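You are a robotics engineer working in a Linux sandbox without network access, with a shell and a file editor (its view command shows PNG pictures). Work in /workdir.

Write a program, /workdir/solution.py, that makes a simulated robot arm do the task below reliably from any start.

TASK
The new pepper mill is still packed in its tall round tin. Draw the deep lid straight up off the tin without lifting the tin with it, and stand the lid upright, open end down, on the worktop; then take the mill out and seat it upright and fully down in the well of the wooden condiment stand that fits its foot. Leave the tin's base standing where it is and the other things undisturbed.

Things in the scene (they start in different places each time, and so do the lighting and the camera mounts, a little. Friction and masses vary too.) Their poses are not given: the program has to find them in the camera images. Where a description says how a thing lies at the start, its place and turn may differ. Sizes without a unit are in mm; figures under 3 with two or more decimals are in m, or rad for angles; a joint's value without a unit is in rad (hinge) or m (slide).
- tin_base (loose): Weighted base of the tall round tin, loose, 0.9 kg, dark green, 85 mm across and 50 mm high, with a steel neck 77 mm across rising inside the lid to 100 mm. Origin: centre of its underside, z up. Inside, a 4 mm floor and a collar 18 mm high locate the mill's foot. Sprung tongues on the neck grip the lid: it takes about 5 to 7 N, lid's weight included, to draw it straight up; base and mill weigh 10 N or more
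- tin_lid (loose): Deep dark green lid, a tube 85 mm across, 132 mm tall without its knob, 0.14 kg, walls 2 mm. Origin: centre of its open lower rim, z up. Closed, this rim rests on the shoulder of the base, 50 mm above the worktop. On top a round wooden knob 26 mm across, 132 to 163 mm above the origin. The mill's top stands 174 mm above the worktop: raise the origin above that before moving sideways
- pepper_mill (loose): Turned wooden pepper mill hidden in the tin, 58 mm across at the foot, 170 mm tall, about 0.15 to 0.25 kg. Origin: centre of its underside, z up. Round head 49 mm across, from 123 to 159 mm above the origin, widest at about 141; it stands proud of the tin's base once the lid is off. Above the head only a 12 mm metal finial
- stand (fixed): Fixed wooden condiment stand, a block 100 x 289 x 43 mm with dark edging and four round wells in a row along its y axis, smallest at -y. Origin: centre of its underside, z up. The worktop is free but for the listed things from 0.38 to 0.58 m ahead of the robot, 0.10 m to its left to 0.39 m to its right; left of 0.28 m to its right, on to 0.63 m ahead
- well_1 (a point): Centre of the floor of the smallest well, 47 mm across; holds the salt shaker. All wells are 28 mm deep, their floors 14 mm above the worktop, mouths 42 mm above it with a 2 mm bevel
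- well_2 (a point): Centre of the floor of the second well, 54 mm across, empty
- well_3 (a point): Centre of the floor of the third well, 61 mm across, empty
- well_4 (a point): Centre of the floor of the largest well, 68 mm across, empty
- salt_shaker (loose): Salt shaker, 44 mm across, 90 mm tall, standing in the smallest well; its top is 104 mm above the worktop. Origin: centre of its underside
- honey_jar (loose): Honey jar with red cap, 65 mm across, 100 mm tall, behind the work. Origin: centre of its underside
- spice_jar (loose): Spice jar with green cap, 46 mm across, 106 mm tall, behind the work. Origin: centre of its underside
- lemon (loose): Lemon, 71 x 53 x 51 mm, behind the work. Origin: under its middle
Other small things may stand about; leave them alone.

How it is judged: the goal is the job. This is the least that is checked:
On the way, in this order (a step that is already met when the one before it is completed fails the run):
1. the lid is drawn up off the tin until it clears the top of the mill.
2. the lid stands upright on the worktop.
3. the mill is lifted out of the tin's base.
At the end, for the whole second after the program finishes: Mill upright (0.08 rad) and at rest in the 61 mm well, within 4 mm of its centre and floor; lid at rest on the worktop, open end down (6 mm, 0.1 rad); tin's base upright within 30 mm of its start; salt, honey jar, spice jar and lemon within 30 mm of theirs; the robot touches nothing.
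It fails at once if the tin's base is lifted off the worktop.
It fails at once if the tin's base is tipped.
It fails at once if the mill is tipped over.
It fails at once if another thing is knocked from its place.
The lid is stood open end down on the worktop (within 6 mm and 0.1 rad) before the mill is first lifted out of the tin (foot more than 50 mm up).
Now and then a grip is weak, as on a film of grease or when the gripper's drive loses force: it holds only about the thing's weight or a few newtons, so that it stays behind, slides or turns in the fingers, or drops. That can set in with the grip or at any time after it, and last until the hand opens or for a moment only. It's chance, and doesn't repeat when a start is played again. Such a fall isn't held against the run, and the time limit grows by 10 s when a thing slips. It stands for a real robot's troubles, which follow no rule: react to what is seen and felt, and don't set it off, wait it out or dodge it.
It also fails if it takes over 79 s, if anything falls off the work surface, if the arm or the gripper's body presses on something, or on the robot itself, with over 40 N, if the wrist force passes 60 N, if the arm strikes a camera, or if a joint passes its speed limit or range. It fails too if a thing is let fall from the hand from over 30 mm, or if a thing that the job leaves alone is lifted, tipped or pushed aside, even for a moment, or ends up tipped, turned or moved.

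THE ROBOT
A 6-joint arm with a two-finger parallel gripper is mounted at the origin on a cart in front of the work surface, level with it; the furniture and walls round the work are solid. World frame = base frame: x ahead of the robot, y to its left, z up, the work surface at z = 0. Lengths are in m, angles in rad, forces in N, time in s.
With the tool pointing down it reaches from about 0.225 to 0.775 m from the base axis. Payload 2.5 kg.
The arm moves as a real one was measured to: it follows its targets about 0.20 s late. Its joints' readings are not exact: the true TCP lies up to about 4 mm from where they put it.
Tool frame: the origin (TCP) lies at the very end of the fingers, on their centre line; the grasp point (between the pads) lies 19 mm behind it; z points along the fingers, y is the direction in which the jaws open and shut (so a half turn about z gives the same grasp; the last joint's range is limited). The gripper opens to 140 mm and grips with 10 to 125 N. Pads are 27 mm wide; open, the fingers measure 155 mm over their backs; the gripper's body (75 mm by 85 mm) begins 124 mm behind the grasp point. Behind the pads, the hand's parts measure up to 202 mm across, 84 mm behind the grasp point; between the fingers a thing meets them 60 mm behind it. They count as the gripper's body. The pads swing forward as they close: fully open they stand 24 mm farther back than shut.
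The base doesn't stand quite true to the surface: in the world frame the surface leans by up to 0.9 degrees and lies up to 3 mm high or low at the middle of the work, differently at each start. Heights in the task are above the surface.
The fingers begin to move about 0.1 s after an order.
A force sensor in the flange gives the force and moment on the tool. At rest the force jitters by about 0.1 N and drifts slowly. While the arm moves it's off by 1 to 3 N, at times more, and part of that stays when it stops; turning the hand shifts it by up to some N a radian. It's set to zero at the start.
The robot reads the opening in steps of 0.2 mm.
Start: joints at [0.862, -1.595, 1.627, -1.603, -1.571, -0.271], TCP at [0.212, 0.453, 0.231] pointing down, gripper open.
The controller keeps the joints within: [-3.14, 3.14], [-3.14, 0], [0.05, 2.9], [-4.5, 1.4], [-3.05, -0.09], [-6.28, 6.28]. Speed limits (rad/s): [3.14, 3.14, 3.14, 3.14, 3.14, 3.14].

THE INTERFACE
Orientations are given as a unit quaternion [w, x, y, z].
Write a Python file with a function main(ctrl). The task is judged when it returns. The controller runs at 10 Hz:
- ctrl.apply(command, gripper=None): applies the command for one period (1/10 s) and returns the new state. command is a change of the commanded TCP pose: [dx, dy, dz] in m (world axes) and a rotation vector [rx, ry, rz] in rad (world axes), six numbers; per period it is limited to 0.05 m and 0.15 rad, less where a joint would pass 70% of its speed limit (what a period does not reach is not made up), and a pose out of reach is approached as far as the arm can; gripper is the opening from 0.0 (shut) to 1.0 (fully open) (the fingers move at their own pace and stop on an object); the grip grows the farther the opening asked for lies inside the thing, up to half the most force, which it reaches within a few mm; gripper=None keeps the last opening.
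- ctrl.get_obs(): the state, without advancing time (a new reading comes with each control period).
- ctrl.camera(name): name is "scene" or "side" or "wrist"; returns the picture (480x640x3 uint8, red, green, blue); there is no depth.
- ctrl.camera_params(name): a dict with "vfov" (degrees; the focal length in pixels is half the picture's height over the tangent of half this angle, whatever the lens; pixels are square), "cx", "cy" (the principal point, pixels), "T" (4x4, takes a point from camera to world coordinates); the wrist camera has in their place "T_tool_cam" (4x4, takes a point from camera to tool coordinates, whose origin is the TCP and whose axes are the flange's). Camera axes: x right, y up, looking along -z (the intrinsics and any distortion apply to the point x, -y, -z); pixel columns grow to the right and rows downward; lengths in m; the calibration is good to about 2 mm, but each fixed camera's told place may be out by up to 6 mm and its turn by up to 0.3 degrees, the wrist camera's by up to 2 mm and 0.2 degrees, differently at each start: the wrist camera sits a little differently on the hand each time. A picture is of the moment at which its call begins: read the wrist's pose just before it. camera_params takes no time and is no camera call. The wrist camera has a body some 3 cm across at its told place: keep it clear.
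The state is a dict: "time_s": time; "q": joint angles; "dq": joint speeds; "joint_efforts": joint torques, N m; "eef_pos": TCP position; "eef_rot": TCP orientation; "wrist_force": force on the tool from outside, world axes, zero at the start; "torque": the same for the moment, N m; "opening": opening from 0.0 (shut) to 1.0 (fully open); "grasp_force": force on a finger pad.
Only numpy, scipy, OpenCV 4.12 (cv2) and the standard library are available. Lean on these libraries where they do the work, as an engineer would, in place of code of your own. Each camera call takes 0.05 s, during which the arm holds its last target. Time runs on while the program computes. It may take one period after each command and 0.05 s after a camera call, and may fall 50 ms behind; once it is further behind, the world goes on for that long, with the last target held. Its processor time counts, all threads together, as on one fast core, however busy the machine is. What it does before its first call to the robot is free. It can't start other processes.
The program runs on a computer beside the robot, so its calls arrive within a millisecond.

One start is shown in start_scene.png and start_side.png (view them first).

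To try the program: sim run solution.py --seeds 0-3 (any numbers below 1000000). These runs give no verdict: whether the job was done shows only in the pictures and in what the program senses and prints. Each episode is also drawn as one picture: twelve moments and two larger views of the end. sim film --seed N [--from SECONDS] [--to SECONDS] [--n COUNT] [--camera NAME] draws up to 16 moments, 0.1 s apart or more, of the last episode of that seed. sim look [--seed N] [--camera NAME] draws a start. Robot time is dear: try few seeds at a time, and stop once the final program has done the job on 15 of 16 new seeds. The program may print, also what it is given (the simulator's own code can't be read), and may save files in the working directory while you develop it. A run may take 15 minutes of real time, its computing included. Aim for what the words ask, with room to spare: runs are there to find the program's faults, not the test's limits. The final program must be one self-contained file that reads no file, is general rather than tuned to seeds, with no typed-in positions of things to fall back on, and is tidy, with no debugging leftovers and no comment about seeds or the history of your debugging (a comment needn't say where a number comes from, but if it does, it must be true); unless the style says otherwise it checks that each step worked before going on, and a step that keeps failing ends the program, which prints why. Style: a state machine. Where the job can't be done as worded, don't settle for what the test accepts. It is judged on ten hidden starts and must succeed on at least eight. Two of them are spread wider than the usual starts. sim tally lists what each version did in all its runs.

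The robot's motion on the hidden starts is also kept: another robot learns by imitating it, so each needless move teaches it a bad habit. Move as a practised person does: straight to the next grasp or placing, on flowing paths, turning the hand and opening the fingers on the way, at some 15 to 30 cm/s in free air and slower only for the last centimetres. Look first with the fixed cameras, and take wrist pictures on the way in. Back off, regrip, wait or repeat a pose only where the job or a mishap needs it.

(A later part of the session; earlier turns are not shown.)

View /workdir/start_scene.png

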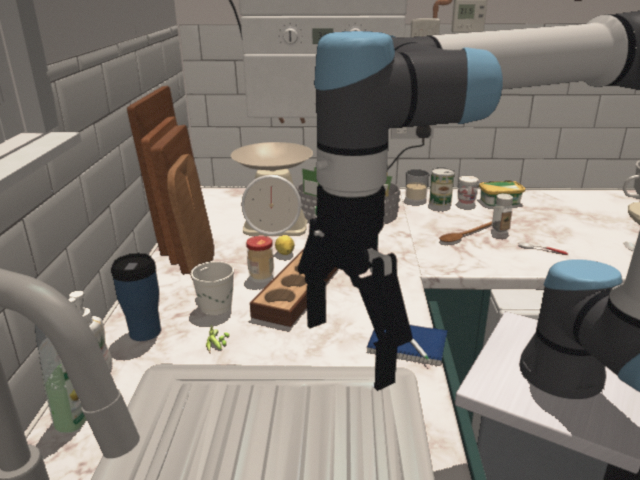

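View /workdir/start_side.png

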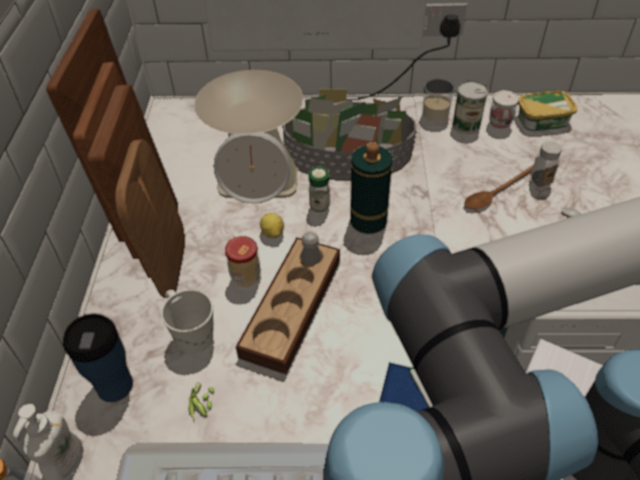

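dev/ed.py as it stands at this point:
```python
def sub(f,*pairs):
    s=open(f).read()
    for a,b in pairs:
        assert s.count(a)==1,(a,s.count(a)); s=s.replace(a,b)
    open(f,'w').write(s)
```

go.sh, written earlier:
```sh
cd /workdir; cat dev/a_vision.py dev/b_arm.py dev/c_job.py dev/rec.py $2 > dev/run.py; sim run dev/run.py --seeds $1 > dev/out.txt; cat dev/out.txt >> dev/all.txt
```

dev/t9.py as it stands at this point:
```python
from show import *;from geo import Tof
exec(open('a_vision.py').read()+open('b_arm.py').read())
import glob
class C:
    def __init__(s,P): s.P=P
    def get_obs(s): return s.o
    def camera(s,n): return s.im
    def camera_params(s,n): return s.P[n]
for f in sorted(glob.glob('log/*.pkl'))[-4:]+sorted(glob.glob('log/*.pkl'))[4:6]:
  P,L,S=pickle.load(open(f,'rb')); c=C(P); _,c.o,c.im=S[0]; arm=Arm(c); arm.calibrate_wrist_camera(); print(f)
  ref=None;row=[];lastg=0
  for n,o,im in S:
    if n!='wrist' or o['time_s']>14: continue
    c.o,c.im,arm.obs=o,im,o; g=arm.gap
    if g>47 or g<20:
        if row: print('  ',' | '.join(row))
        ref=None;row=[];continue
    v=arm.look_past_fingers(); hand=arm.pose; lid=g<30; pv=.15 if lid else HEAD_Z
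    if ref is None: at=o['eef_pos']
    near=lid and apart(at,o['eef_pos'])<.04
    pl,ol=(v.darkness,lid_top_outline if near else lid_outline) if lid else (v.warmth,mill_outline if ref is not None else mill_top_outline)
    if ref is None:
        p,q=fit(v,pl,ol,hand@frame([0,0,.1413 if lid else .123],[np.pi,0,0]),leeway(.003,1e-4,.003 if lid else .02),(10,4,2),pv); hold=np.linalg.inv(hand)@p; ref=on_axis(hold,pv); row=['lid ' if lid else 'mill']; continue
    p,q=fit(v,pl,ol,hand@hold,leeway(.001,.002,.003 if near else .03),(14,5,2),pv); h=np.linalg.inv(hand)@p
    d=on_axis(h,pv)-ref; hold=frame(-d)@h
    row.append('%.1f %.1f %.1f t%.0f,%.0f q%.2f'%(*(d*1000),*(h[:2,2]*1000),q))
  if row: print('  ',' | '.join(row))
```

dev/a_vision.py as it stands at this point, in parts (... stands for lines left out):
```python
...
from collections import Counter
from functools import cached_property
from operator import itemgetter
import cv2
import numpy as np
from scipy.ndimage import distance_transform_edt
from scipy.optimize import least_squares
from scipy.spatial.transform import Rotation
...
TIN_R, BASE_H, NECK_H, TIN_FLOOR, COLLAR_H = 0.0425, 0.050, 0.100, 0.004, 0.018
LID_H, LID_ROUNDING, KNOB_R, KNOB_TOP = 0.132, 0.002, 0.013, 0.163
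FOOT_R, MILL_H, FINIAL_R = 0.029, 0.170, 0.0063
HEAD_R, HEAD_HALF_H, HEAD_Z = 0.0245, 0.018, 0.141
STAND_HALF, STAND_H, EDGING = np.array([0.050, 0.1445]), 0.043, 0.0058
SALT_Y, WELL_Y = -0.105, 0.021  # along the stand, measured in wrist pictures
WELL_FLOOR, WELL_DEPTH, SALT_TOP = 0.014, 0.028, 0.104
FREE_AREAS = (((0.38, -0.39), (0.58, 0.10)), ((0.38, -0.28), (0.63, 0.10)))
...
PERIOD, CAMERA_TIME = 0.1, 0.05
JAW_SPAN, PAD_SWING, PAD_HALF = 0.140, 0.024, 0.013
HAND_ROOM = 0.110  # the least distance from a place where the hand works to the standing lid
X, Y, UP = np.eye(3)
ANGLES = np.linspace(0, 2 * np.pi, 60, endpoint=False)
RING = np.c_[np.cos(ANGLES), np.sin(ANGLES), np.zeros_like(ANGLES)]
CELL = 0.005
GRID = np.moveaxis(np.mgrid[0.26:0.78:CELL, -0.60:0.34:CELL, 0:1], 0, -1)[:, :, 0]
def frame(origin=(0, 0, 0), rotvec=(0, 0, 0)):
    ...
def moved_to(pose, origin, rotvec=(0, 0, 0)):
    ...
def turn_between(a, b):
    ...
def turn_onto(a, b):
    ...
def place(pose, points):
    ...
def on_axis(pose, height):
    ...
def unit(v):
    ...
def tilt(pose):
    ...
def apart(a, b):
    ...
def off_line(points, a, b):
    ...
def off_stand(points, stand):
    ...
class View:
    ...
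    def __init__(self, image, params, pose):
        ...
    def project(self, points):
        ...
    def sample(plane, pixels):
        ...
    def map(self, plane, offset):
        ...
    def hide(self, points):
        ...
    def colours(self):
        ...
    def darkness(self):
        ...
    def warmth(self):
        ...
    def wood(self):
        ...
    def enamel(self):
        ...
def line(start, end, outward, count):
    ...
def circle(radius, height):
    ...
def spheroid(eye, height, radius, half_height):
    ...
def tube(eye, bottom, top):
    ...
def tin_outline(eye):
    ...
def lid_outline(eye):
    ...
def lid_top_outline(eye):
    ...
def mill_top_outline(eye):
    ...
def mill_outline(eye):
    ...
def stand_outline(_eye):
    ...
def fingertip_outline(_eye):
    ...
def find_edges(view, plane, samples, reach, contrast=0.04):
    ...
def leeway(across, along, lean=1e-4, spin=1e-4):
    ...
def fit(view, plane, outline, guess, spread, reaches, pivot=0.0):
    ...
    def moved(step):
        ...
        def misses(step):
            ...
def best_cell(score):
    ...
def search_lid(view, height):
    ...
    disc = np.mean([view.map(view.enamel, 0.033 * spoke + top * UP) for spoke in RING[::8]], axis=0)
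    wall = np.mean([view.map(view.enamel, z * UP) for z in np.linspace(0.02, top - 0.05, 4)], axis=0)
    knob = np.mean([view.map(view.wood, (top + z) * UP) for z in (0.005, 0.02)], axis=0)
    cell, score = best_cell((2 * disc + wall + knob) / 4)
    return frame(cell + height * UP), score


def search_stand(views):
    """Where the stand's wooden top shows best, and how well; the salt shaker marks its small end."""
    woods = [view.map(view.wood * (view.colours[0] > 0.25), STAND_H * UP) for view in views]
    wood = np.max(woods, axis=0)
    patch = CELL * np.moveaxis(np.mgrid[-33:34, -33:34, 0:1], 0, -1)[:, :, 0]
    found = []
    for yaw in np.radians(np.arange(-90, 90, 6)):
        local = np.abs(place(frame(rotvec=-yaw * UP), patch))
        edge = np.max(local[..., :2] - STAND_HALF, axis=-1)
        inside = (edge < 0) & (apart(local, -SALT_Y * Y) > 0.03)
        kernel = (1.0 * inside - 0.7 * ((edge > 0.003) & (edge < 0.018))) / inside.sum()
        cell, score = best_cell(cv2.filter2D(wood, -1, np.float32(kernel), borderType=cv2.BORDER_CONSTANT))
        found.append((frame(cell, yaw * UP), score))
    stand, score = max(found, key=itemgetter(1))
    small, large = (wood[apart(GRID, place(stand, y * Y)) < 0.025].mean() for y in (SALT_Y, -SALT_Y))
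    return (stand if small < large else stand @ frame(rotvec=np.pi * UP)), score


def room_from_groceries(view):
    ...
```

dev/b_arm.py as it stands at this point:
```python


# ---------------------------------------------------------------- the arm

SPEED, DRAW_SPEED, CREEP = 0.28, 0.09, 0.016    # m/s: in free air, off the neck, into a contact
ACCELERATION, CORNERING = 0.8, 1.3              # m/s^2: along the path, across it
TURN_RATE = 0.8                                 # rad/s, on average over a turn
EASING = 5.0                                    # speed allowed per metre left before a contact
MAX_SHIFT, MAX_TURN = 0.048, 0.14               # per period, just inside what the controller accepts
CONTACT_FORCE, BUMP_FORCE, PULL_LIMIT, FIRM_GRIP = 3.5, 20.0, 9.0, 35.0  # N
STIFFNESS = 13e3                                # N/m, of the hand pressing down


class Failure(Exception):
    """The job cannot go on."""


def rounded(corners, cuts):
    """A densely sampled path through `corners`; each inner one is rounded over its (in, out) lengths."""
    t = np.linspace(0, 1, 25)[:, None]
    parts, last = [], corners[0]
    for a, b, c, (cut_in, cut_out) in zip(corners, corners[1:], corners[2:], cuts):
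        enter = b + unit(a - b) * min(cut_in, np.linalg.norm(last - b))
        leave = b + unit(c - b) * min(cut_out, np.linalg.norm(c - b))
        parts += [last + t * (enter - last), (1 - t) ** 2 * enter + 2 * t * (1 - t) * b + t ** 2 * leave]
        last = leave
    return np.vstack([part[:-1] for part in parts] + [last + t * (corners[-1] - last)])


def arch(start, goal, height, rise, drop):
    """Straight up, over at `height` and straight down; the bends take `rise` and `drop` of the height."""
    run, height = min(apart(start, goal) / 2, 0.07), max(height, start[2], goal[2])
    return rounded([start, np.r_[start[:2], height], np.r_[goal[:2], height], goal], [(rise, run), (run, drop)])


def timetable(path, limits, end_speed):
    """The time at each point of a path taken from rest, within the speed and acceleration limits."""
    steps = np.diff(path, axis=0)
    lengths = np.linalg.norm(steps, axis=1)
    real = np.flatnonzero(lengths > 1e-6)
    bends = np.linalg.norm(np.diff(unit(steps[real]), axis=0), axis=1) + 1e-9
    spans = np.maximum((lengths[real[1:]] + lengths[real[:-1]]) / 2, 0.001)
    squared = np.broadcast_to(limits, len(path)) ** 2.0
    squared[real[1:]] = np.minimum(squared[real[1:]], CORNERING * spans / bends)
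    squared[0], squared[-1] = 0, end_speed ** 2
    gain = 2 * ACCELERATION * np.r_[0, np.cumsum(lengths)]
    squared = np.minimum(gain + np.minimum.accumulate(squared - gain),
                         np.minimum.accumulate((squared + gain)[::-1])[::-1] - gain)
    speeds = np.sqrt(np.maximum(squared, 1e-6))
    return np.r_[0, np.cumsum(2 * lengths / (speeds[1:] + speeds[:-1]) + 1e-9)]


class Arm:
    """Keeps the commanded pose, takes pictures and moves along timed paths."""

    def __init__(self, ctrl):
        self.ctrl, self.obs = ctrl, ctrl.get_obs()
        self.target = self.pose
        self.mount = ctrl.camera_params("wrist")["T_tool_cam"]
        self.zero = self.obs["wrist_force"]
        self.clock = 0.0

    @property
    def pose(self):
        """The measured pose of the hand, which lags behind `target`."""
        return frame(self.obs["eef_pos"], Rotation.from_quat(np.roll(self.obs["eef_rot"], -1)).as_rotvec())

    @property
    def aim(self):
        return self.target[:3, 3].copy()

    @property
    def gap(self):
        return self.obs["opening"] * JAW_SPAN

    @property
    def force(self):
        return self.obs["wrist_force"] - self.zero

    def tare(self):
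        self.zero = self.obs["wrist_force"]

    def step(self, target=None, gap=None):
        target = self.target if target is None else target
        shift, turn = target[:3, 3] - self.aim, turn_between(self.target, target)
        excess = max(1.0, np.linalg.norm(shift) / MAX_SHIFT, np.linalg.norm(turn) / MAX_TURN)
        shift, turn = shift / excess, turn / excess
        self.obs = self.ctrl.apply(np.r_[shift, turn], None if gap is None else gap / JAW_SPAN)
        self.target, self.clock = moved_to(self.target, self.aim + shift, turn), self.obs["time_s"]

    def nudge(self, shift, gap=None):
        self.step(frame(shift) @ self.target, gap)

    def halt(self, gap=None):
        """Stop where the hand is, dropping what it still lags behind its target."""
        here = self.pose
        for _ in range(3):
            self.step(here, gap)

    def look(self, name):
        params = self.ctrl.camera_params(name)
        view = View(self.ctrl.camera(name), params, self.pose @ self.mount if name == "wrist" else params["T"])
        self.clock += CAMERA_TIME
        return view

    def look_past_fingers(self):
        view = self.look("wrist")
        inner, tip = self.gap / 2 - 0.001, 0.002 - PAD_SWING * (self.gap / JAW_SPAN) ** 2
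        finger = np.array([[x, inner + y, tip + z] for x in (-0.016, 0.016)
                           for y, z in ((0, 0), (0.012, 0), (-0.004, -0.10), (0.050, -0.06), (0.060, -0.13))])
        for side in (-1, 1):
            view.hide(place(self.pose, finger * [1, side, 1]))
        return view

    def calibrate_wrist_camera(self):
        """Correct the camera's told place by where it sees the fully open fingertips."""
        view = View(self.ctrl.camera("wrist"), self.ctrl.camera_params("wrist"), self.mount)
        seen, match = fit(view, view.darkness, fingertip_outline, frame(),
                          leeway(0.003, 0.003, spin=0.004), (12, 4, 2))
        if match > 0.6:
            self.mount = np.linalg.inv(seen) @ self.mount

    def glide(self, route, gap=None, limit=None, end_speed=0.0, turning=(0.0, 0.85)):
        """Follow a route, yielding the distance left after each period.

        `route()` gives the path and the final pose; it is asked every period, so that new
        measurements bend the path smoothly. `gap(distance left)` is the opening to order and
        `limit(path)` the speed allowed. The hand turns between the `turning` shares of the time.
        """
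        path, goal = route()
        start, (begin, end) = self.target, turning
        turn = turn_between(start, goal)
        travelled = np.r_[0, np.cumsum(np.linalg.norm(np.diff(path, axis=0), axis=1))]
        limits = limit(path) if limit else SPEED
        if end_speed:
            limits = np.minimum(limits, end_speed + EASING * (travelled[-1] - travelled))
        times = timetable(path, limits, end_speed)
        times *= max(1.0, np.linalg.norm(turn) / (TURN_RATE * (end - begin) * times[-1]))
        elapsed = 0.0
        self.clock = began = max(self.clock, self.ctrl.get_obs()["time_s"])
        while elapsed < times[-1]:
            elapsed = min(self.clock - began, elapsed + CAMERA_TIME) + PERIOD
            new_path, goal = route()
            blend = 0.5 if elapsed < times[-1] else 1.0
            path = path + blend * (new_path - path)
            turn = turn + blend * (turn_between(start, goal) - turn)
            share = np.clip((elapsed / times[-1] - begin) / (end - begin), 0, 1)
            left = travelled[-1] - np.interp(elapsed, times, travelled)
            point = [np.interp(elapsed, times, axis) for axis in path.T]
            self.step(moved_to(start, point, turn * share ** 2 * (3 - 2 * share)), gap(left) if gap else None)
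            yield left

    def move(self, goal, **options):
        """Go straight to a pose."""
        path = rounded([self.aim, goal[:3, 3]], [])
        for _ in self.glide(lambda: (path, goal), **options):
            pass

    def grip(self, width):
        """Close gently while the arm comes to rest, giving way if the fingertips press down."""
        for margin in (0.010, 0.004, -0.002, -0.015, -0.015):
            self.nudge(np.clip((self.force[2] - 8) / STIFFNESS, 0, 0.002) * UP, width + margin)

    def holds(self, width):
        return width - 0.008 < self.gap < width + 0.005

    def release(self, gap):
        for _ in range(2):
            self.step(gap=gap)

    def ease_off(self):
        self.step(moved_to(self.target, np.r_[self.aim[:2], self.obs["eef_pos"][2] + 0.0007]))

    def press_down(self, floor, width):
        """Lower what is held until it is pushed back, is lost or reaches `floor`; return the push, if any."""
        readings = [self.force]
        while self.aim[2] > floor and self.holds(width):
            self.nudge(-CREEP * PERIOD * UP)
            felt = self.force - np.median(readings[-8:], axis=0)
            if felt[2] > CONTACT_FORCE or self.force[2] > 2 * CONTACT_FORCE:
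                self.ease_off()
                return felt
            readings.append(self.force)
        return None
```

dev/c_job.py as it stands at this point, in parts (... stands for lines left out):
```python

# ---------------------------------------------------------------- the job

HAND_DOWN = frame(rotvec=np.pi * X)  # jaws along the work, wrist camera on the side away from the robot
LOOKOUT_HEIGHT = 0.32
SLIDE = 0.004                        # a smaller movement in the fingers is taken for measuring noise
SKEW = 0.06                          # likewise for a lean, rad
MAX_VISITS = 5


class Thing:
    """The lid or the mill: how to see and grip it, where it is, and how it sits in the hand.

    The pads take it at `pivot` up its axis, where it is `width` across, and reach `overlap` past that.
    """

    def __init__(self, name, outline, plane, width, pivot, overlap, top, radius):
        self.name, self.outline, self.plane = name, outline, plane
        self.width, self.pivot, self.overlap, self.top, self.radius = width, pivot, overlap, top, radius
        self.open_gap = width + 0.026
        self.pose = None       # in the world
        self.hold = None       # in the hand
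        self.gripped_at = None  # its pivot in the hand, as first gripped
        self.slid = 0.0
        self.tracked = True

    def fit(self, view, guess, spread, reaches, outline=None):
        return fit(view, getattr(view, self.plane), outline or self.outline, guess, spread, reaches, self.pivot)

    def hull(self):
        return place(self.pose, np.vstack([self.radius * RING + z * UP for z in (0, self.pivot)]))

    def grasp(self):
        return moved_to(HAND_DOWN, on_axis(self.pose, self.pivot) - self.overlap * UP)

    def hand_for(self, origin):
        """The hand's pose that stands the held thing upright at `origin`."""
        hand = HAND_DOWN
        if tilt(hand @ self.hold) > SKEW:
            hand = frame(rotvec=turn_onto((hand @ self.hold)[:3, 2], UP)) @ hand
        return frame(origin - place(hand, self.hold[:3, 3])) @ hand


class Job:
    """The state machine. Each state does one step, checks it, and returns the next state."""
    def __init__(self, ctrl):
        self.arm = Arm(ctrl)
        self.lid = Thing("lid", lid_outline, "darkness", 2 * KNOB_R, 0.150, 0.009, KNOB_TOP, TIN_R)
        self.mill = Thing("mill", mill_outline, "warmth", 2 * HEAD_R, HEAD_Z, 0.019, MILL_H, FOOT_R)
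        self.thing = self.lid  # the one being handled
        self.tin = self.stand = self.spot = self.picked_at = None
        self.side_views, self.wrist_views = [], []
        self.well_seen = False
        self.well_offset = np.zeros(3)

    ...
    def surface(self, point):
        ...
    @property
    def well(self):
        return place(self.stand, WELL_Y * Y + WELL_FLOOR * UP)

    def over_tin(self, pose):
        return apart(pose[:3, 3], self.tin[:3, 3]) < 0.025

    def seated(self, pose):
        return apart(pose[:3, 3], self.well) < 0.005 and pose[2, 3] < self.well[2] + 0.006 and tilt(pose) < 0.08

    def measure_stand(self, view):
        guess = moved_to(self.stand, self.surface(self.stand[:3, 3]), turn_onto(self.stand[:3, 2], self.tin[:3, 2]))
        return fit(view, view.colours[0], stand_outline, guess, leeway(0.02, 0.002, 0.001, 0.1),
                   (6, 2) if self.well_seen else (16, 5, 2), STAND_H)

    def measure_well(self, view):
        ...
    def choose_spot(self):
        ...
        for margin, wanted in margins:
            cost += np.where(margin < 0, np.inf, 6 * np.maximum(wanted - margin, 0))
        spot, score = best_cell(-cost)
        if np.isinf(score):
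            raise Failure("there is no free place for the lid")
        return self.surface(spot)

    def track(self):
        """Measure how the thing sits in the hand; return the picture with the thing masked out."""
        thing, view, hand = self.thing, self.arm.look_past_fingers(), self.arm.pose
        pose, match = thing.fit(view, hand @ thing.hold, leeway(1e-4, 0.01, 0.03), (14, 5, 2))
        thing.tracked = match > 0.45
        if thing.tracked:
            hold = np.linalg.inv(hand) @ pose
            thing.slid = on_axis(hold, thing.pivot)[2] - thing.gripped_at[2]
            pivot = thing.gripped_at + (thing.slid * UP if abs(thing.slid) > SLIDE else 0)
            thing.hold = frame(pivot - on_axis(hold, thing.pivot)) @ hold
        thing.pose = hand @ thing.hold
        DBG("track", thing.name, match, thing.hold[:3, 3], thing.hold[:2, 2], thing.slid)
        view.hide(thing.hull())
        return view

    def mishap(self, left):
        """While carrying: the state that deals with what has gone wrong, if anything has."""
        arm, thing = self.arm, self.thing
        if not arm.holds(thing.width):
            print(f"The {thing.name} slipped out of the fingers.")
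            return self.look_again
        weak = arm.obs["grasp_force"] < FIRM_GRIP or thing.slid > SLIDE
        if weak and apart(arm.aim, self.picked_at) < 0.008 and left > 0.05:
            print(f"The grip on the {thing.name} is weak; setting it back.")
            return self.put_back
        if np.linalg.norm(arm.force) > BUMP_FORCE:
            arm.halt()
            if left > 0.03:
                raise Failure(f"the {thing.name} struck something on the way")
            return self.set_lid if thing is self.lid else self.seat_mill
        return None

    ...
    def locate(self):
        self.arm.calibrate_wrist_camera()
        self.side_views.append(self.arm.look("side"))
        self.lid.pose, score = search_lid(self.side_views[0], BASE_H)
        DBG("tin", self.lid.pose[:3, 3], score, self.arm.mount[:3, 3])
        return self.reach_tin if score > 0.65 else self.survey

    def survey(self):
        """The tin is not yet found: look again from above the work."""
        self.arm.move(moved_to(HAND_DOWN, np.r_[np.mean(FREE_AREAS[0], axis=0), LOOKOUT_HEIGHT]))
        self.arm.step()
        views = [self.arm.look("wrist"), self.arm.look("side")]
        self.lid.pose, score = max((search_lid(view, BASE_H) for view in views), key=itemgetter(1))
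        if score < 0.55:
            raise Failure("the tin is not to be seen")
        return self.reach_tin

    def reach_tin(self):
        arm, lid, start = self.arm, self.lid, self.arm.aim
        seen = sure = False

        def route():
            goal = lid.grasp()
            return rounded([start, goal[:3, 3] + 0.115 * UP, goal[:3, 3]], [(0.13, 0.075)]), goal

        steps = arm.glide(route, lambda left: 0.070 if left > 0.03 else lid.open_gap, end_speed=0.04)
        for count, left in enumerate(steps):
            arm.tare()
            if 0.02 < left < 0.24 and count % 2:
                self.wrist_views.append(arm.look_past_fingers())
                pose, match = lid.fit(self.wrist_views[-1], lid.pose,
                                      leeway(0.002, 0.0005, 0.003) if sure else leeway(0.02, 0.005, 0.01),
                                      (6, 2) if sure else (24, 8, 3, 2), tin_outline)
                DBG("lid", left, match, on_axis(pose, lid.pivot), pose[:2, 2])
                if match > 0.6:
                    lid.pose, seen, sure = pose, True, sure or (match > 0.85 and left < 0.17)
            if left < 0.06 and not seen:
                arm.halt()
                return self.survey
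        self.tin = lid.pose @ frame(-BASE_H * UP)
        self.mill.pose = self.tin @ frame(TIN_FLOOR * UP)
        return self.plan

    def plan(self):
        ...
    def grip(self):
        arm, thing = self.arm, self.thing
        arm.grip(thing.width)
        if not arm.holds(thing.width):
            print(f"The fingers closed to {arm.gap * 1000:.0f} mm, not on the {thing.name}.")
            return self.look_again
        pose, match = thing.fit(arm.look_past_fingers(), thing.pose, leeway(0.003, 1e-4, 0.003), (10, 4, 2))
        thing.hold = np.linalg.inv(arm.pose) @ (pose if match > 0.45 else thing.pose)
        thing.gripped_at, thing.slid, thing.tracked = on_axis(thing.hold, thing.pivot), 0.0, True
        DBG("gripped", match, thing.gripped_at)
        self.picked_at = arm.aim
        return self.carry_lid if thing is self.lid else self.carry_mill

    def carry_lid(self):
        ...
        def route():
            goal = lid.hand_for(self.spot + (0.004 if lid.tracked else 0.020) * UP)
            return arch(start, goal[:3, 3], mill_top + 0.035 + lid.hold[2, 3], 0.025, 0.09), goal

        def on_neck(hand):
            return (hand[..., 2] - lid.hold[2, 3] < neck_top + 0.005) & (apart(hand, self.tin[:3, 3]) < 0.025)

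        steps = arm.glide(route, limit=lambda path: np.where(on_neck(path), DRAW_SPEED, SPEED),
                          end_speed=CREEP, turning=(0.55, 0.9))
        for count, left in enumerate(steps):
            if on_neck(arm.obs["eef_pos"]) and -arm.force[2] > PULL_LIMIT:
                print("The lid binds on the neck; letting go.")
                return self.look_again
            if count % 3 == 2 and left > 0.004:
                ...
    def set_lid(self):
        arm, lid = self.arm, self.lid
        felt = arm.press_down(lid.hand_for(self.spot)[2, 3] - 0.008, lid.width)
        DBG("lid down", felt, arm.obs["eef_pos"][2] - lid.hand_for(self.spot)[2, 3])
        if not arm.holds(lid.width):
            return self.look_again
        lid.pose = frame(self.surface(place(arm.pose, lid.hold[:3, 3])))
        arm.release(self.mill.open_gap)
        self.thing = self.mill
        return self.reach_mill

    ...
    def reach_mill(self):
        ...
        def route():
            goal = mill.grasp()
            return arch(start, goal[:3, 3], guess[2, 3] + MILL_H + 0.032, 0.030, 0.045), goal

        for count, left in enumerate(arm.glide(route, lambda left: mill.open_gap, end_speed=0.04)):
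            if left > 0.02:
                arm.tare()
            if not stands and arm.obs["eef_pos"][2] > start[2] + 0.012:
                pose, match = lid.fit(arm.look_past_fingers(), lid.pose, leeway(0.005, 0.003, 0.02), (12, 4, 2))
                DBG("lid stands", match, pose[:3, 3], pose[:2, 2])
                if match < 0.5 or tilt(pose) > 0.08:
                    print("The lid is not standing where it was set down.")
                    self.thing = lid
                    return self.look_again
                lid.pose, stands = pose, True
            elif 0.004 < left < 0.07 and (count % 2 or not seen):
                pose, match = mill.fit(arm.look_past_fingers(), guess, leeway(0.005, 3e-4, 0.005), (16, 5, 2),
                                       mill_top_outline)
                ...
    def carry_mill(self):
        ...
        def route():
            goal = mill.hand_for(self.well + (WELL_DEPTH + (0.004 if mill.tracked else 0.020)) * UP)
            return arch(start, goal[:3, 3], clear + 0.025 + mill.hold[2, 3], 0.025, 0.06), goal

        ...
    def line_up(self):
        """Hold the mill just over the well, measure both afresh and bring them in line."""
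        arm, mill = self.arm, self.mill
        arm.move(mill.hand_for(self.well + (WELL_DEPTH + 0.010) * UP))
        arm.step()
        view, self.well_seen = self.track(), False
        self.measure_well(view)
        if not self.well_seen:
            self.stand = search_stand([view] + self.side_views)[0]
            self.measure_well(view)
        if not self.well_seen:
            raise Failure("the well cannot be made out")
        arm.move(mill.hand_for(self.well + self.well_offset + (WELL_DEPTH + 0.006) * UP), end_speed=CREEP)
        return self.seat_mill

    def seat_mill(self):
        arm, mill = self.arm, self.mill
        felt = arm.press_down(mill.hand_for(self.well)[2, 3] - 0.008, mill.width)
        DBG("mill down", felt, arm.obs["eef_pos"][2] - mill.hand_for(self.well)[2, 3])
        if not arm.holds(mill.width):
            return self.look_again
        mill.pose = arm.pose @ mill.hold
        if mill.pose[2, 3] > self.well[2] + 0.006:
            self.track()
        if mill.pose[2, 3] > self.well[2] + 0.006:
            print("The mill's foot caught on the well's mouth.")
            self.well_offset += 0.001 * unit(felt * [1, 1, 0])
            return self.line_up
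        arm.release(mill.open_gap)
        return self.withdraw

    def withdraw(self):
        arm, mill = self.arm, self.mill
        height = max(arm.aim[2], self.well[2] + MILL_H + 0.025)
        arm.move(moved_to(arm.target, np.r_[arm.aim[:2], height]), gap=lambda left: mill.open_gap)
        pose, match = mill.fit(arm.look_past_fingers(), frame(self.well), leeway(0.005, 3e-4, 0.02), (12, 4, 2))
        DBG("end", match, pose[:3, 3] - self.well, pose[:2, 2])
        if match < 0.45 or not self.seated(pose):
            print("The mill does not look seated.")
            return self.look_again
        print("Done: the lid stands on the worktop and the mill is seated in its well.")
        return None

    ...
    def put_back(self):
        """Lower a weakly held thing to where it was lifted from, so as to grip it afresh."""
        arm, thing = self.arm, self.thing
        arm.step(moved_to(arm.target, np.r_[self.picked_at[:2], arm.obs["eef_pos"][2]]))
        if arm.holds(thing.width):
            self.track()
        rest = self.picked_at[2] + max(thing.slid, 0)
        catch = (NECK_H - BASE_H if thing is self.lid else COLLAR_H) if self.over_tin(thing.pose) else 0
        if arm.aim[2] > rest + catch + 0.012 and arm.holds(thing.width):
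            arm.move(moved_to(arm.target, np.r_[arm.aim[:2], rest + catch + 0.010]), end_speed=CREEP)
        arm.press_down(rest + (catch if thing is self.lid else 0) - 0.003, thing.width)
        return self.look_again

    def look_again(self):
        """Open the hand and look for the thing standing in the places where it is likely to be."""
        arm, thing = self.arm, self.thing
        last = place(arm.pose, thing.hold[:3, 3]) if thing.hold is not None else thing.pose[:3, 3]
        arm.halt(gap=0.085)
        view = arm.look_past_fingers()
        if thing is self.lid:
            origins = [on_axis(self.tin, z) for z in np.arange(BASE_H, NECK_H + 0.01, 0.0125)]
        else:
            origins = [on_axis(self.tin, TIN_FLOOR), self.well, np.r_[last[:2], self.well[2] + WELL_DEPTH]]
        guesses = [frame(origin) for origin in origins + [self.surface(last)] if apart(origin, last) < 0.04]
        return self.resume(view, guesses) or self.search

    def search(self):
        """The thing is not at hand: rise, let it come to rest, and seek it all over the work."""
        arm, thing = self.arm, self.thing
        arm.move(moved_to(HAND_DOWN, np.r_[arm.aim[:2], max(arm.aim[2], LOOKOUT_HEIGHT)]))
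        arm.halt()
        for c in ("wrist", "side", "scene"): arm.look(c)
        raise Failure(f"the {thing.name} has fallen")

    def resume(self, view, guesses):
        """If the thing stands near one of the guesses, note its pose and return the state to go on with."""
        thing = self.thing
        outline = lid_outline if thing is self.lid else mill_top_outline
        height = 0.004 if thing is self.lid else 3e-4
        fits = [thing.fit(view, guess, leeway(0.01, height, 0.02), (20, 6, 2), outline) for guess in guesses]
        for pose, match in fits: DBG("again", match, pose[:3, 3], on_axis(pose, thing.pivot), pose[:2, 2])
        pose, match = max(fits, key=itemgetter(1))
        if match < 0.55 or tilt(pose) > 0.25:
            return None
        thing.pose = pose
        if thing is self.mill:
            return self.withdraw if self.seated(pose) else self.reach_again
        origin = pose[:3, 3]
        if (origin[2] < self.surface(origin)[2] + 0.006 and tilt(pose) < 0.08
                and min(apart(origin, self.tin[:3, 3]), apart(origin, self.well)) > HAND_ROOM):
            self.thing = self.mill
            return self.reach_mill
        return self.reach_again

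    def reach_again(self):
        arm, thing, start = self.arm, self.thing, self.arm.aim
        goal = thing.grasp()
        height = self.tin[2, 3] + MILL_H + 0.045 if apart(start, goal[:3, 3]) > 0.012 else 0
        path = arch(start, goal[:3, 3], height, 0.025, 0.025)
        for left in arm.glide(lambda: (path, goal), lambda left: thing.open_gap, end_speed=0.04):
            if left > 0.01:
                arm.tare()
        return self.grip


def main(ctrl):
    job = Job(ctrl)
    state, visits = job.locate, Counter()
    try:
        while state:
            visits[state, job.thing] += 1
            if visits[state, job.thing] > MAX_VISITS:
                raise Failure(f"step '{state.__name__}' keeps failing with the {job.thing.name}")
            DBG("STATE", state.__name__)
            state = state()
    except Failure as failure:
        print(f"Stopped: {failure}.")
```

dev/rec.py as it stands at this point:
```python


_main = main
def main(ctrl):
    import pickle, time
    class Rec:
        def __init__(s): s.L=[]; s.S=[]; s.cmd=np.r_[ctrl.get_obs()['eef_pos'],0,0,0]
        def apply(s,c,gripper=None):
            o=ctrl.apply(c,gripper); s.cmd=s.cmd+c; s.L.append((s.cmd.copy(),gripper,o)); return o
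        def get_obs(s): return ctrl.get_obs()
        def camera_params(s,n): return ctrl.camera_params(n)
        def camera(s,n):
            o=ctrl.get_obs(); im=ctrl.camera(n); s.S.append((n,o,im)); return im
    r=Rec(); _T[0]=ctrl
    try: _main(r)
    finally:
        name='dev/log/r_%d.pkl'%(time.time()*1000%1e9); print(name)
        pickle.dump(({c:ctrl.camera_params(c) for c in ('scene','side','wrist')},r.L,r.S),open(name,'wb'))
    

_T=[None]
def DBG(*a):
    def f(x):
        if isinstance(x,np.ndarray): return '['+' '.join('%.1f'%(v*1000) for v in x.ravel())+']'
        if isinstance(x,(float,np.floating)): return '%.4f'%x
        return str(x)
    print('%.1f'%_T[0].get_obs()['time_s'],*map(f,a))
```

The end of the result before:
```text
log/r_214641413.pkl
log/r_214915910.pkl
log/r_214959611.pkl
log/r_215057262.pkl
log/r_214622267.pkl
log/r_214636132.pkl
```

```bash
cd /workdir/dev; sed -i 's/g=arm.gap/g=arm.gap*1000/' t9.py; python3 t9.py
```

```text
log/r_214641413.pkl
   lid  | -0.2 -0.0 -2.2 t-0,1 q0.71 | -0.2 -0.0 -2.2 t-1,2 q0.71 | -0.2 0.0 -2.2 t-1,2 q0.65 | -0.7 0.5 -1.9 t-10,9 q0.94 | -0.6 0.4 -2.2 t-9,10 q0.94
   mill | -0.8 0.3 -0.4 t5,21 q0.79 | -0.9 0.3 -0.4 t7,19 q0.83 | -0.8 0.2 -0.5 t6,23 q0.72 | -0.7 0.2 -0.9 t9,21 q0.71 | -0.8 0.2 -0.6 t9,21 q0.79 | -0.8 0.2 -0.5 t7,23 q0.73
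log/r_214915910.pkl
   lid  | 0.0 0.1 -1.3 t-0,1 q0.65 | -0.0 0.0 -1.6 t-1,1 q0.71 | 0.0 0.1 -1.7 t-2,2 q0.71 | 0.0 0.1 -1.4 t-2,2 q0.74 | -0.2 0.3 -1.7 t-10,8 q0.96 | -0.3 0.3 -1.5 t-10,8 q1.00 | -0.3 0.3 -1.5 t-10,8 q1.00
   mill | 1.5 -0.2 -2.4 t-68,27 q0.79 | -0.8 0.1 -0.5 t6,18 q0.71 | -0.8 0.1 -0.5 t8,18 q0.75 | -0.8 0.1 -0.4 t8,21 q0.78 | -0.8 0.2 -0.3 t7,15 q0.66 | -0.8 0.1 -0.7 t9,16 q0.63 | -0.8 0.1 -0.7 t10,17 q0.62 | -0.7 0.1 -0.9 t9,17 q0.63
log/r_214959611.pkl
   lid  | 0.1 0.0 -1.4 t1,1 q0.74 | 0.1 0.0 -1.4 t1,1 q0.74 | 0.0 0.1 -1.4 t1,2 q0.74 | 0.1 0.1 -1.2 t1,2 q0.71 | 0.2 0.1 -1.4 t4,2 q0.99 | 0.2 0.1 -1.3 t5,2 q0.99 | 0.2 0.1 -1.4 t5,2 q0.99
   mill | -1.2 0.2 -0.1 t10,22 q0.72 | -1.0 0.2 -0.3 t8,20 q0.72 | -1.2 0.2 0.2 t9,22 q0.79 | -1.2 0.2 0.2 t9,21 q0.79 | -1.1 0.1 -0.1 t10,24 q0.76 | -2.1 -0.3 -0.9 t-7,-40 q0.77 | -2.2 -0.3 -0.5 t-7,-40 q0.77 | -2.2 -0.3 -0.3 t-8,-40 q0.77 | -2.1 -0.2 -0.6 t11,-41 q0.77
log/r_215057262.pkl
   lid  | 0.2 -0.0 -0.1 t0,-0 q0.62 | 0.1 -0.1 -0.2 t1,-0 q0.62
   lid  | 0.1 0.0 0.9 t-1,-0 q0.68 | -0.0 0.0 0.5 t-1,-0 q0.74 | -0.0 -0.0 0.7 t-1,-0 q0.68 | 0.1 0.0 0.3 t0,0 q0.96 | 0.0 0.0 0.4 t-0,0 q1.00 | 0.0 0.0 0.4 t0,0 q1.00
   mill | -1.2 0.2 0.6 t-20,-7 q0.76 | -1.2 0.2 0.6 t-21,-7 q0.77 | -1.3 0.3 0.8 t-20,-6 q0.81 | -1.2 0.2 0.3 t-18,-6 q0.77 | -1.2 0.2 0.4 t-18,-7 q0.77 | -1.2 0.2 0.4 t-17,-6 q0.73 | -1.3 0.3 0.6 t-17,-9 q0.65 | -1.3 0.3 0.5 t-17,-9 q0.67
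log/r_214622267.pkl
   lid 
log/r_214636132.pkl
   lid  | 0.2 -0.1 -0.8 t1,2 q0.64 | 0.1 -0.0 -1.2 t0,3 q0.67 | 0.1 -0.0 -1.3 t0,4 q0.70 | -0.2 0.3 -1.0 t-6,11 q0.92 | -0.0 0.2 -1.3 t-5,10 q0.99 | -0.1 0.2 -1.3 t-5,10 q0.99
   mill | -1.4 0.2 1.4 t0,31 q0.84 | -1.2 0.1 0.4 t3,34 q0.77 | -1.4 0.2 1.0 t3,31 q0.79 | -1.5 0.2 1.4 t2,31 q0.80 | -1.4 0.2 1.2 t2,30 q0.80 | -1.2 0.1 0.5 t3,30 q0.77 | -1.2 0.1 0.5 t3,31 q0.75
```

```bash
cd /workdir/dev; python3 - <<'E'
from ed import sub
s=open('c_job.py').read()
def between(a,b):
    i=s.index(a); return s[i:s.index(b,i)]
sub('a_vision.py',
('''def search_stand(''','''def search_mill(view, height):
    """Where an upright mill with its foot at `height` shows best from above, and how well."""
    head = np.mean([view.map(view.wood, 0.016 * spoke + (height + HEAD_Z + 0.012) * UP) for spoke in RING[::8]], axis=0)
    finial = 1 - view.map(view.wood, (height + MILL_H - FINIAL_R) * UP)
    cell, score = best_cell(head * finial)
    return frame(cell + height * UP), score


def search_stand('''))
sub('b_arm.py',
('def timetable(path, limits, end_speed):','def timetable(path, limits, start_speed, end_speed):'),
('a path taken from rest,','a path,'),
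('squared[0], squared[-1] = 0, end_speed ** 2','squared[0], squared[-1] = start_speed ** 2, end_speed ** 2'),
('times = timetable(path, limits, end_speed)','''heading = unit(path[np.argmax(travelled > 1e-4)] - path[0])
        times = timetable(path, limits, np.clip(self.velocity @ heading, 0, SPEED), end_speed)'''),
('''        self.clock = 0.0
''','''        self.velocity = np.zeros(3)
        self.clock = 0.0
'''),
('''self.aim + shift, turn), self.obs["time_s"]
''','''self.aim + shift, turn), self.obs["time_s"]
        self.velocity = shift / PERIOD
'''))
sub('c_job.py',
(between('SLIDE = ','MAX_VISITS'),'''SHIFTED, SLIDING = 2.5, 5.0           # pixels that a held thing has moved in the wrist picture
SKEW = 0.06                          # a smaller lean in the hand is left alone, rad
'''),
(between('class Thing','    def hull'),'''class Thing:
    """The lid or the mill: how to see and grip it, where it is, and how it sits in the hand.

    The pads take it at `pivot` up its axis, where it is `width` across, and reach `overlap` past that.
    `mark` is the height of the feature that shows best whether it moves in the fingers.
    """

    def __init__(self, name, outline, top_outline, plane, width, pivot, overlap, mark, radius):
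        self.name, self.outline, self.top_outline, self.plane = name, outline, top_outline, plane
        self.width, self.pivot, self.overlap, self.mark, self.radius = width, pivot, overlap, mark, radius
        self.open_gap = width + 0.026
        self.pose = None                      # in the world
        self.hold = self.first_hold = None    # in the hand: now, and when gripped
        self.first_gap = self.shift = 0.0
        self.doubtful = False                 # it may hang lower than measured

    def fit(self, view, outline, guess, spread, reaches):
        return fit(view, getattr(view, self.plane), outline, guess, spread, reaches, self.pivot)

    @property
    def slid(self):
        return self.hold[2, 3] - self.first_hold[2, 3]

    @property
    def hover(self):
        """The height over its support at which the slow descent begins."""
        return 0.016 if self.doubtful else 0.004

'''),
(between('        self.lid = Thing','        self.thing ='),'''        self.lid = Thing("lid", lid_outline, lid_top_outline, "darkness",
                         width=2 * KNOB_R, pivot=0.150, overlap=0.009, mark=LID_H, radius=TIN_R)
        self.mill = Thing("mill", mill_outline, mill_top_outline, "warmth",
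                          width=2 * HEAD_R, pivot=HEAD_Z, overlap=0.019, mark=MILL_H - FINIAL_R, radius=FOOT_R)
'''),
(between('    def seated','    def measure_stand'),'''    def in_well(self, pose):
        return apart(on_axis(pose, HEAD_Z), self.well) < 0.010 and pose[2, 3] < self.well[2] + WELL_DEPTH / 2

'''),
(between('    def track','        view.hide(thing'),'''    def track(self):
        """Measure how the thing sits in the hand; return the picture with the thing masked out."""
        thing, view, hand = self.thing, self.arm.look_past_fingers(), self.arm.pose
        guess, first = hand @ thing.hold, hand @ thing.first_hold
        foot_shows = (apart(guess[:3, 3], self.tin[:3, 3]) > 0.04
                      or (thing is self.mill and guess[2, 3] > self.tin[2, 3] + 0.07))
        outline, lean = (thing.outline, 0.03) if foot_shows else (thing.top_outline, 0.003)
        pose, match = thing.fit(view, outline, guess, leeway(0.001, 0.005 if thing.doubtful else 0.002, lean), (14, 5, 2))
        thing.shift = np.linalg.norm(view.project(on_axis(pose, thing.mark)) - view.project(on_axis(first, thing.mark)))
        thing.doubtful |= match < 0.45 or thing.shift > SHIFTED
        if match >= 0.45:
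            hold = np.linalg.inv(hand) @ pose
            slid = hold[2, 3] - thing.first_hold[2, 3]
            thing.hold = frame(-(min(slid, 0) if thing.doubtful else slid) * UP) @ hold
        thing.pose = hand @ thing.hold
        DBG("track", thing.name, match, thing.hold[:3, 3], thing.hold[:2, 2], thing.shift, thing.doubtful)
'''),
('''        weak = arm.obs["grasp_force"] < FIRM_GRIP or thing.slid > SLIDE
''','''        weak = arm.obs["grasp_force"] < FIRM_GRIP or thing.shift > SLIDING
        thing.doubtful |= weak or abs(arm.gap - thing.first_gap) > 0.0009
'''),
(between('    def survey','    def reach_tin'),'''    def survey(self):
        """The tin is hidden behind the arm: head for the middle of the work until the wrist camera sees it."""
        arm = self.arm
        goal = moved_to(HAND_DOWN, np.r_[np.mean(FREE_AREAS[0], axis=0), LOOKOUT_HEIGHT])
        path = rounded([arm.aim, goal[:3, 3]], [])
        for count, left in enumerate(arm.glide(lambda: (path, goal), turning=(0.0, 0.7))):
            if left < 0.42 and count % 2:
                self.lid.pose, score = search_lid(arm.look("wrist"), BASE_H)
                DBG("survey", left, score, self.lid.pose[:3, 3])
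                if score > 0.8:
                    return self.reach_tin
        arm.step()
        self.lid.pose, score = max((search_lid(arm.look(name), BASE_H) for name in ("wrist", "side")), key=itemgetter(1))
        if score < 0.6:
            raise Failure("the tin is not to be seen")
        return self.reach_tin

'''),
('score > 0.65 else self.survey','score > 0.7 else self.survey'),
('lid.fit(self.wrist_views[-1], lid.pose,','lid.fit(self.wrist_views[-1], tin_outline, lid.pose,'),
('(24, 8, 3, 2), tin_outline)','(24, 8, 3, 2))'),
(between('        pose, match = thing.fit(arm.look_past_fingers(), thing.pose','        self.picked_at = arm'),'''        pose, match = thing.fit(arm.look_past_fingers(), thing.top_outline, thing.pose,
                                leeway(0.003, 1e-4, 0.003 if thing is self.lid else 0.02), (10, 4, 2))
        thing.doubtful = thing.hold is not None or match < 0.45
        thing.hold = thing.first_hold = np.linalg.inv(arm.pose) @ (pose if match > 0.3 else thing.pose)
        thing.first_gap, thing.shift = arm.gap, 0.0
        DBG("gripped", match, thing.hold[:3, 3])
'''),
('(0.004 if lid.tracked else 0.020)','lid.hover'),
('(0.004 if mill.tracked else 0.020)','mill.hover'),
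('lid.hand_for(self.spot)[2, 3] - 0.008','lid.hand_for(self.spot)[2, 3] - lid.slid - 0.008'),
('lid.fit(arm.look_past_fingers(), lid.pose, leeway(0.005, 0.003, 0.02), (12, 4, 2))','''lid.fit(arm.look_past_fingers(), lid_outline, lid.pose,
                                      leeway(0.005, 0.003, 0.02), (14, 5, 2))'''),
('''mill.fit(arm.look_past_fingers(), guess, leeway(0.005, 3e-4, 0.005), (16, 5, 2),
                                       mill_top_outline)''','''mill.fit(arm.look_past_fingers(), mill_top_outline, guess,
                                       leeway(0.005, 3e-4, 0.005), (16, 5, 2))'''),
('(WELL_DEPTH + 0.010) * UP','(WELL_DEPTH + mill.hover + 0.006) * UP'),
('(WELL_DEPTH + 0.006) * UP','(WELL_DEPTH + mill.hover) * UP'),
(between('    def seat_mill','            print("The mill\'s foot'),'''    def seat_mill(self):
        """Lower the mill until it stops: on the well's floor, or on its mouth, which is too high to be mistaken."""
        arm, mill = self.arm, self.mill
        seated = mill.hand_for(self.well)[2, 3] - mill.slid
        felt = arm.press_down(seated - 0.008, mill.width)
        DBG("mill down", felt, arm.obs["eef_pos"][2] - seated)
        if not arm.holds(mill.width):
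            return self.look_again
        if arm.obs["eef_pos"][2] > seated + (0.019 if mill.doubtful else 0.012):
'''),
(between('        pose, match = mill.fit(arm.look_past_fingers(), frame(self.well)','            print("The mill does not'),'''        pose, match = mill.fit(arm.look_past_fingers(), mill_top_outline, frame(self.well),
                               leeway(0.005, 0.003, 0.005), (14, 5, 2))
        DBG("end", match, on_axis(pose, HEAD_Z) - self.well)
        if match < 0.5 or not self.in_well(pose):
'''),
('max(thing.slid, 0)','thing.slid'),
(between('    def look_again','    def reach_again'),'''    def look_again(self):
        """Open the hand and look whether the thing stands in view."""
        self.arm.halt(gap=0.085)
        return self.resume(self.arm.look_past_fingers()) or self.search

    def search(self):
        """The thing is not at hand: rise, let it come to rest, and seek it all over the work."""
        arm, thing = self.arm, self.thing
        arm.move(moved_to(HAND_DOWN, np.r_[arm.aim[:2], max(arm.aim[2], LOOKOUT_HEIGHT)]), gap=lambda left: JAW_SPAN)
        arm.halt()
        if state := self.resume(arm.look_past_fingers()):
            return state
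        for c in ("wrist", "side", "scene"): arm.look(c)
        raise Failure(f"the {thing.name} has fallen")

    def standing_places(self, view):
        """Rough poses at which the thing may be standing: in or on the tin, on the stand, on the worktop."""
        ground = self.surface(self.arm.aim)[2]
        if self.thing is self.lid:
            places = [frame(on_axis(self.tin, z)) for z in np.arange(BASE_H, NECK_H + 0.01, 0.015)]
            search, levels = search_lid, {"stand": [WELL_FLOOR + WELL_DEPTH], "worktop": [0]}
        else:
            places, search = [], search_mill
            levels = {"tin": [TIN_FLOOR, COLLAR_H], "stand": [WELL_FLOOR, WELL_FLOOR + WELL_DEPTH], "worktop": [0]}
        for support, heights in levels.items():
            for height in heights:
                pose, score = search(view, ground + height)
                under = ("tin" if self.over_tin(pose) else
                         "stand" if off_stand(pose[:3, 3], self.stand) == 0 else "worktop")
                if score > 0.5 and under == support:
                    places.append(frame(self.surface(pose[:3, 3]) + height * UP))
        return places

    def resume(self, view):
        """If the thing is seen standing, note its pose and return the state to go on with."""
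        thing = self.thing
        fits = []
        for guess in self.standing_places(view):
            if thing is self.mill:
                fits.append(thing.fit(view, mill_top_outline, guess, leeway(0.01, 3e-4, 0.005), (16, 5, 2)))
            elif self.over_tin(guess):
                fits.append(thing.fit(view, lid_top_outline, guess, leeway(0.003, 0.01, 0.005), (14, 5, 2)))
            else:
                fits.append(thing.fit(view, lid_outline, guess, leeway(0.01, 0.003, 0.03), (20, 6, 2)))
        for pose, match in fits: DBG("again", match, pose[:3, 3], on_axis(pose, thing.pivot), pose[:2, 2])
        pose, match = max(fits, key=itemgetter(1), default=(None, 0.0))
        if match < 0.55 or tilt(pose) > 0.25:
            return None
        thing.pose, origin = pose, pose[:3, 3]
        if thing is self.mill:
            return self.withdraw if self.in_well(pose) else self.reach_again
        if (origin[2] < self.surface(origin)[2] + 0.008 and tilt(pose) < 0.08
                and min(apart(origin, self.tin[:3, 3]), apart(origin, self.well)) > HAND_ROOM):
            self.thing = self.mill
            return self.reach_mill
        return self.reach_again

'''),
('if count % 3 == 2 and left > 0.004:','if count % 3 == 1 and left > 0.004:'),
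)
E
sed -i "s/name='dev\/log\/r_%d.pkl'%(time.time()\*1000%1e9); print(name)/name='dev\/log\/r_%d.pkl'%(time.time()*1000%1e9); print(name)/" rec.py
sh go.sh 6-11; grep -v "track.*False\|STATE\| lid 0\.\| well 0\." out.txt
```

```text
seed 6: ran (16.45 s)
  peaks (forces smoothed over 0.04 s; joint_speed as a share of its limit): {'wrist_N': 27.57, 'joint_speed': 0.25}
  printed:
    0.1 tin [470.0 -230.0 50.0] 0.8870 [69.9 -12.9 -221.1]
    3.5 stand [455.0 40.0 0.0] [0.0 1000.0] 0.9468
    3.6 well [456.2 62.4 14.3] 0.8478 spot [580.0 -150.0 0.2]
    4.2 gripped 0.6433 [-1.2 -0.4 141.4]
    7.4 lid down [-3691.5 934.8 18771.9] -0.0004
    8.1 lid stands 0.9559 [580.6 -150.2 1.3] [4.9 -3.5]
    8.6 mill 0.0514 0.6667 [466.0 -227.6 145.7] [466.7 -223.6 145.7]
    8.8 mill 0.0213 0.6290 [466.3 -227.3 145.7] [466.7 -223.6 145.7]
    9.6 gripped 1.0000 [6.0 -4.5 122.6]
    14.3 mill down [-2054.0 253.7 20445.8] 0.0002
    15.2 end 0.8548 [2.3 -3.9 138.1]
    Done: the lid stands on the worktop and the mill is seated in its well.
    dev/log/r_215312203.pkl
seed 7: ran (16.35 s)
  peaks (forces smoothed over 0.04 s; joint_speed as a share of its limit): {'wrist_N': 22.42, 'joint_speed': 0.26}
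  printed:
    0.1 tin [740.0 335.0 50.0] 0.5465 [69.9 -11.7 -222.0]
    1.4 survey 0.3747 0.6668 [315.0 125.0 50.0]
    1.6 survey 0.3047 0.7527 [285.0 80.0 50.0]
    1.9 survey 0.2347 0.9981 [455.0 -25.0 50.0]
    2.9 stand [475.0 -300.0 0.0] [-104.5 994.5] 0.8695
    3.0 well [480.7 -286.4 7.1] 0.7609 spot [565.0 45.0 0.7]
    3.5 gripped 0.6667 [0.9 -1.9 141.4]
    7.5 lid down [-148.4 -585.9 5198.9] -0.0012
    8.2 lid stands 0.9265 [564.7 45.2 1.8] [-11.4 -12.9]
    8.7 mill 0.0486 0.8065 [453.1 -32.0 143.5] [450.4 -30.9 143.5]
    8.8 mill 0.0196 1.0000 [453.5 -31.8 143.5] [450.4 -30.9 143.5]
    9.6 gripped 1.0000 [4.4 -4.1 123.1]
    14.2 mill down [-1632.3 2738.8 15623.5] 0.0001
    15.1 end 0.7097 [1.9 -2.3 139.1]
    Done: the lid stands on the worktop and the mill is seated in its well.
    dev/log/r_215318452.pkl
seed 8: ran (16.7 s)
  peaks (forces smoothed over 0.04 s; joint_speed as a share of its limit): {'wrist_N': 31.72, 'joint_speed': 0.29}
  printed:
    0.1 tin [495.0 -285.0 50.0] 0.7789 [70.2 -11.9 -222.1]
    3.7 stand [605.0 -85.0 0.0] [104.5 994.5] 0.9349
    3.8 well [611.2 -62.2 11.1] 0.9601 spot [440.0 -150.0 -4.4]
    4.3 gripped 0.6548 [-0.1 0.2 141.3]
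    7.6 lid down [-2796.7 3444.2 24282.2] -0.0004
    8.2 lid stands 0.9855 [440.8 -150.6 -1.1] [-1.7 2.5]
    8.8 mill 0.0505 0.8621 [494.6 -269.9 141.1] [495.7 -273.1 141.1]
    8.9 mill 0.0207 0.7097 [494.0 -268.8 141.1] [495.7 -273.1 141.1]
    9.8 gripped 1.0000 [7.1 1.7 122.5]
    14.4 mill down [-3055.6 2100.2 20399.0] -0.0010
    15.4 end 0.7419 [-0.2 3.7 137.7]
    Done: the lid stands on the worktop and the mill is seated in its well.
    dev/log/r_215331246.pkl
seed 9: ran (16.36 s, 0.06 s of it while the program computed)
  peaks (forces smoothed over 0.04 s; joint_speed as a share of its limit): {'wrist_N': 21.38, 'joint_speed': 0.23}
  printed:
    0.1 tin [460.0 75.0 50.0] 0.7777 [69.7 -13.3 -222.5]
    2.5 stand [515.0 -255.0 0.0] [104.5 994.5] 0.8910
    2.6 well [512.8 -234.1 14.0] 0.0000 spot [580.0 0.0 -3.1]
    3.1 gripped 0.6250 [-1.3 0.4 141.4]
    6.4 lid down [-3324.0 1763.6 17197.0] -0.0006
    7.0 lid stands 1.0000 [580.7 0.3 -0.9] [0.1 3.4]
    7.6 mill 0.0516 0.6667 [453.8 66.8 141.9] [460.5 64.9 141.9]
    7.8 mill 0.0214 0.6774 [455.1 66.3 141.8] [460.5 64.9 141.9]
    8.6 gripped 1.0000 [9.3 0.0 122.6]
    14.2 mill down [-920.6 2837.6 13656.6] -0.0001
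    15.1 end 0.5645 [-2.7 2.3 137.8]
    Done: the lid stands on the worktop and the mill is seated in its well.
    dev/log/r_215333657.pkl
seed 10: ran (16.2 s)
  peaks (forces smoothed over 0.04 s; joint_speed as a share of its limit): {'wrist_N': 17.54, 'joint_speed': 0.26}
  printed:
    0.1 tin [520.0 -240.0 50.0] 0.7740 [70.7 -10.9 -223.5]
    3.6 stand [540.0 -35.0 0.0] [-207.9 978.1] 0.9404
    3.7 well [546.0 -13.2 13.4] 0.9891 spot [425.0 -345.0 -1.7]
    4.2 gripped 0.6250 [-1.3 -1.0 141.4]
    7.4 lid down [-924.8 2312.4 12995.0] 0.0004
    8.1 lid stands 1.0000 [425.5 -344.9 0.2] [3.8 -4.8]
    8.5 mill 0.0700 1.0000 [524.9 -250.8 143.6] [524.0 -254.6 143.6]
    8.8 mill 0.0193 0.9194 [524.3 -251.4 143.6] [524.0 -254.6 143.6]
    9.5 gripped 1.0000 [4.4 1.4 123.0]
    14.1 mill down [-1162.5 -9.6 12247.5] -0.0002
    14.9 end 0.8387 [2.9 1.4 139.2]
    Done: the lid stands on the worktop and the mill is seated in its well.
    dev/log/r_215377144.pkl
seed 11: ran (19.25 s)
  peaks (forces smoothed over 0.04 s; joint_speed as a share of its limit): {'wrist_N': 32.3, 'joint_speed': 0.31}
  printed:
    0.1 tin [520.0 -335.0 50.0] 0.8772 [71.2 -13.3 -223.1]
    3.9 stand [560.0 -5.0 0.0] [-207.9 978.1] 0.9221
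    4.0 well [563.5 6.9 -1.3] 0.7260 spot [425.0 -250.0 -12.0]
    4.5 gripped 0.3333 [2.2 4.6 141.3]
    The grip on the lid is weak; setting it back.
    5.2 again 1.0000 [514.7 -342.1 47.4] [514.4 -341.9 197.4] [-2.0 1.0]
    5.2 again 1.0000 [514.7 -342.1 47.5] [514.4 -341.9 197.5] [-2.1 1.0]
    5.2 again 1.0000 [514.8 -342.1 47.6] [514.4 -341.9 197.6] [-2.3 1.0]
    5.2 again 0.4167 [514.3 -341.9 94.6] [514.1 -342.0 244.6] [-1.0 -0.4]
    5.8 gripped 0.7440 [0.3 0.3 141.2]
    9.3 lid down [-3174.9 4643.3 24214.1] 0.0068
    10.0 lid stands 1.0000 [425.7 -250.5 -4.4] [-9.6 9.8]
    10.4 mill 0.0673 0.4032 [515.0 -345.1 138.2] [515.6 -343.9 138.2]
    10.6 mill 0.0341 0.5484 [513.7 -343.1 138.1] [515.6 -343.9 138.2]
    10.8 mill 0.0120 0.5484 [512.8 -342.4 138.1] [515.6 -343.9 138.2]
    11.5 gripped 1.0000 [9.1 1.9 122.4]
    14.3 mill down [-325.4 -1387.6 13965.6] 0.0329
    The mill's foot caught on the well's mouth.
    17.1 mill down [-2896.0 1547.6 19106.2] 0.0004
    17.9 end 0.5484 [-5.7 -1.0 142.3]
    Done: the lid stands on the worktop and the mill is seated in its well.
    dev/log/r_215407313.pkl
seed 6 drawn, picture: /workdir/pics/film_21_6.png
seed 7 drawn, picture: /workdir/pics/film_21_7.png
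seed 8 drawn, picture: /workdir/pics/film_21_8.png
seed 9 drawn, picture: /workdir/pics/film_21_9.png
seed 10 drawn, picture: /workdir/pics/film_21_10.png
seed 11 drawn, picture: /workdir/pics/film_21_11.png
6 run
```

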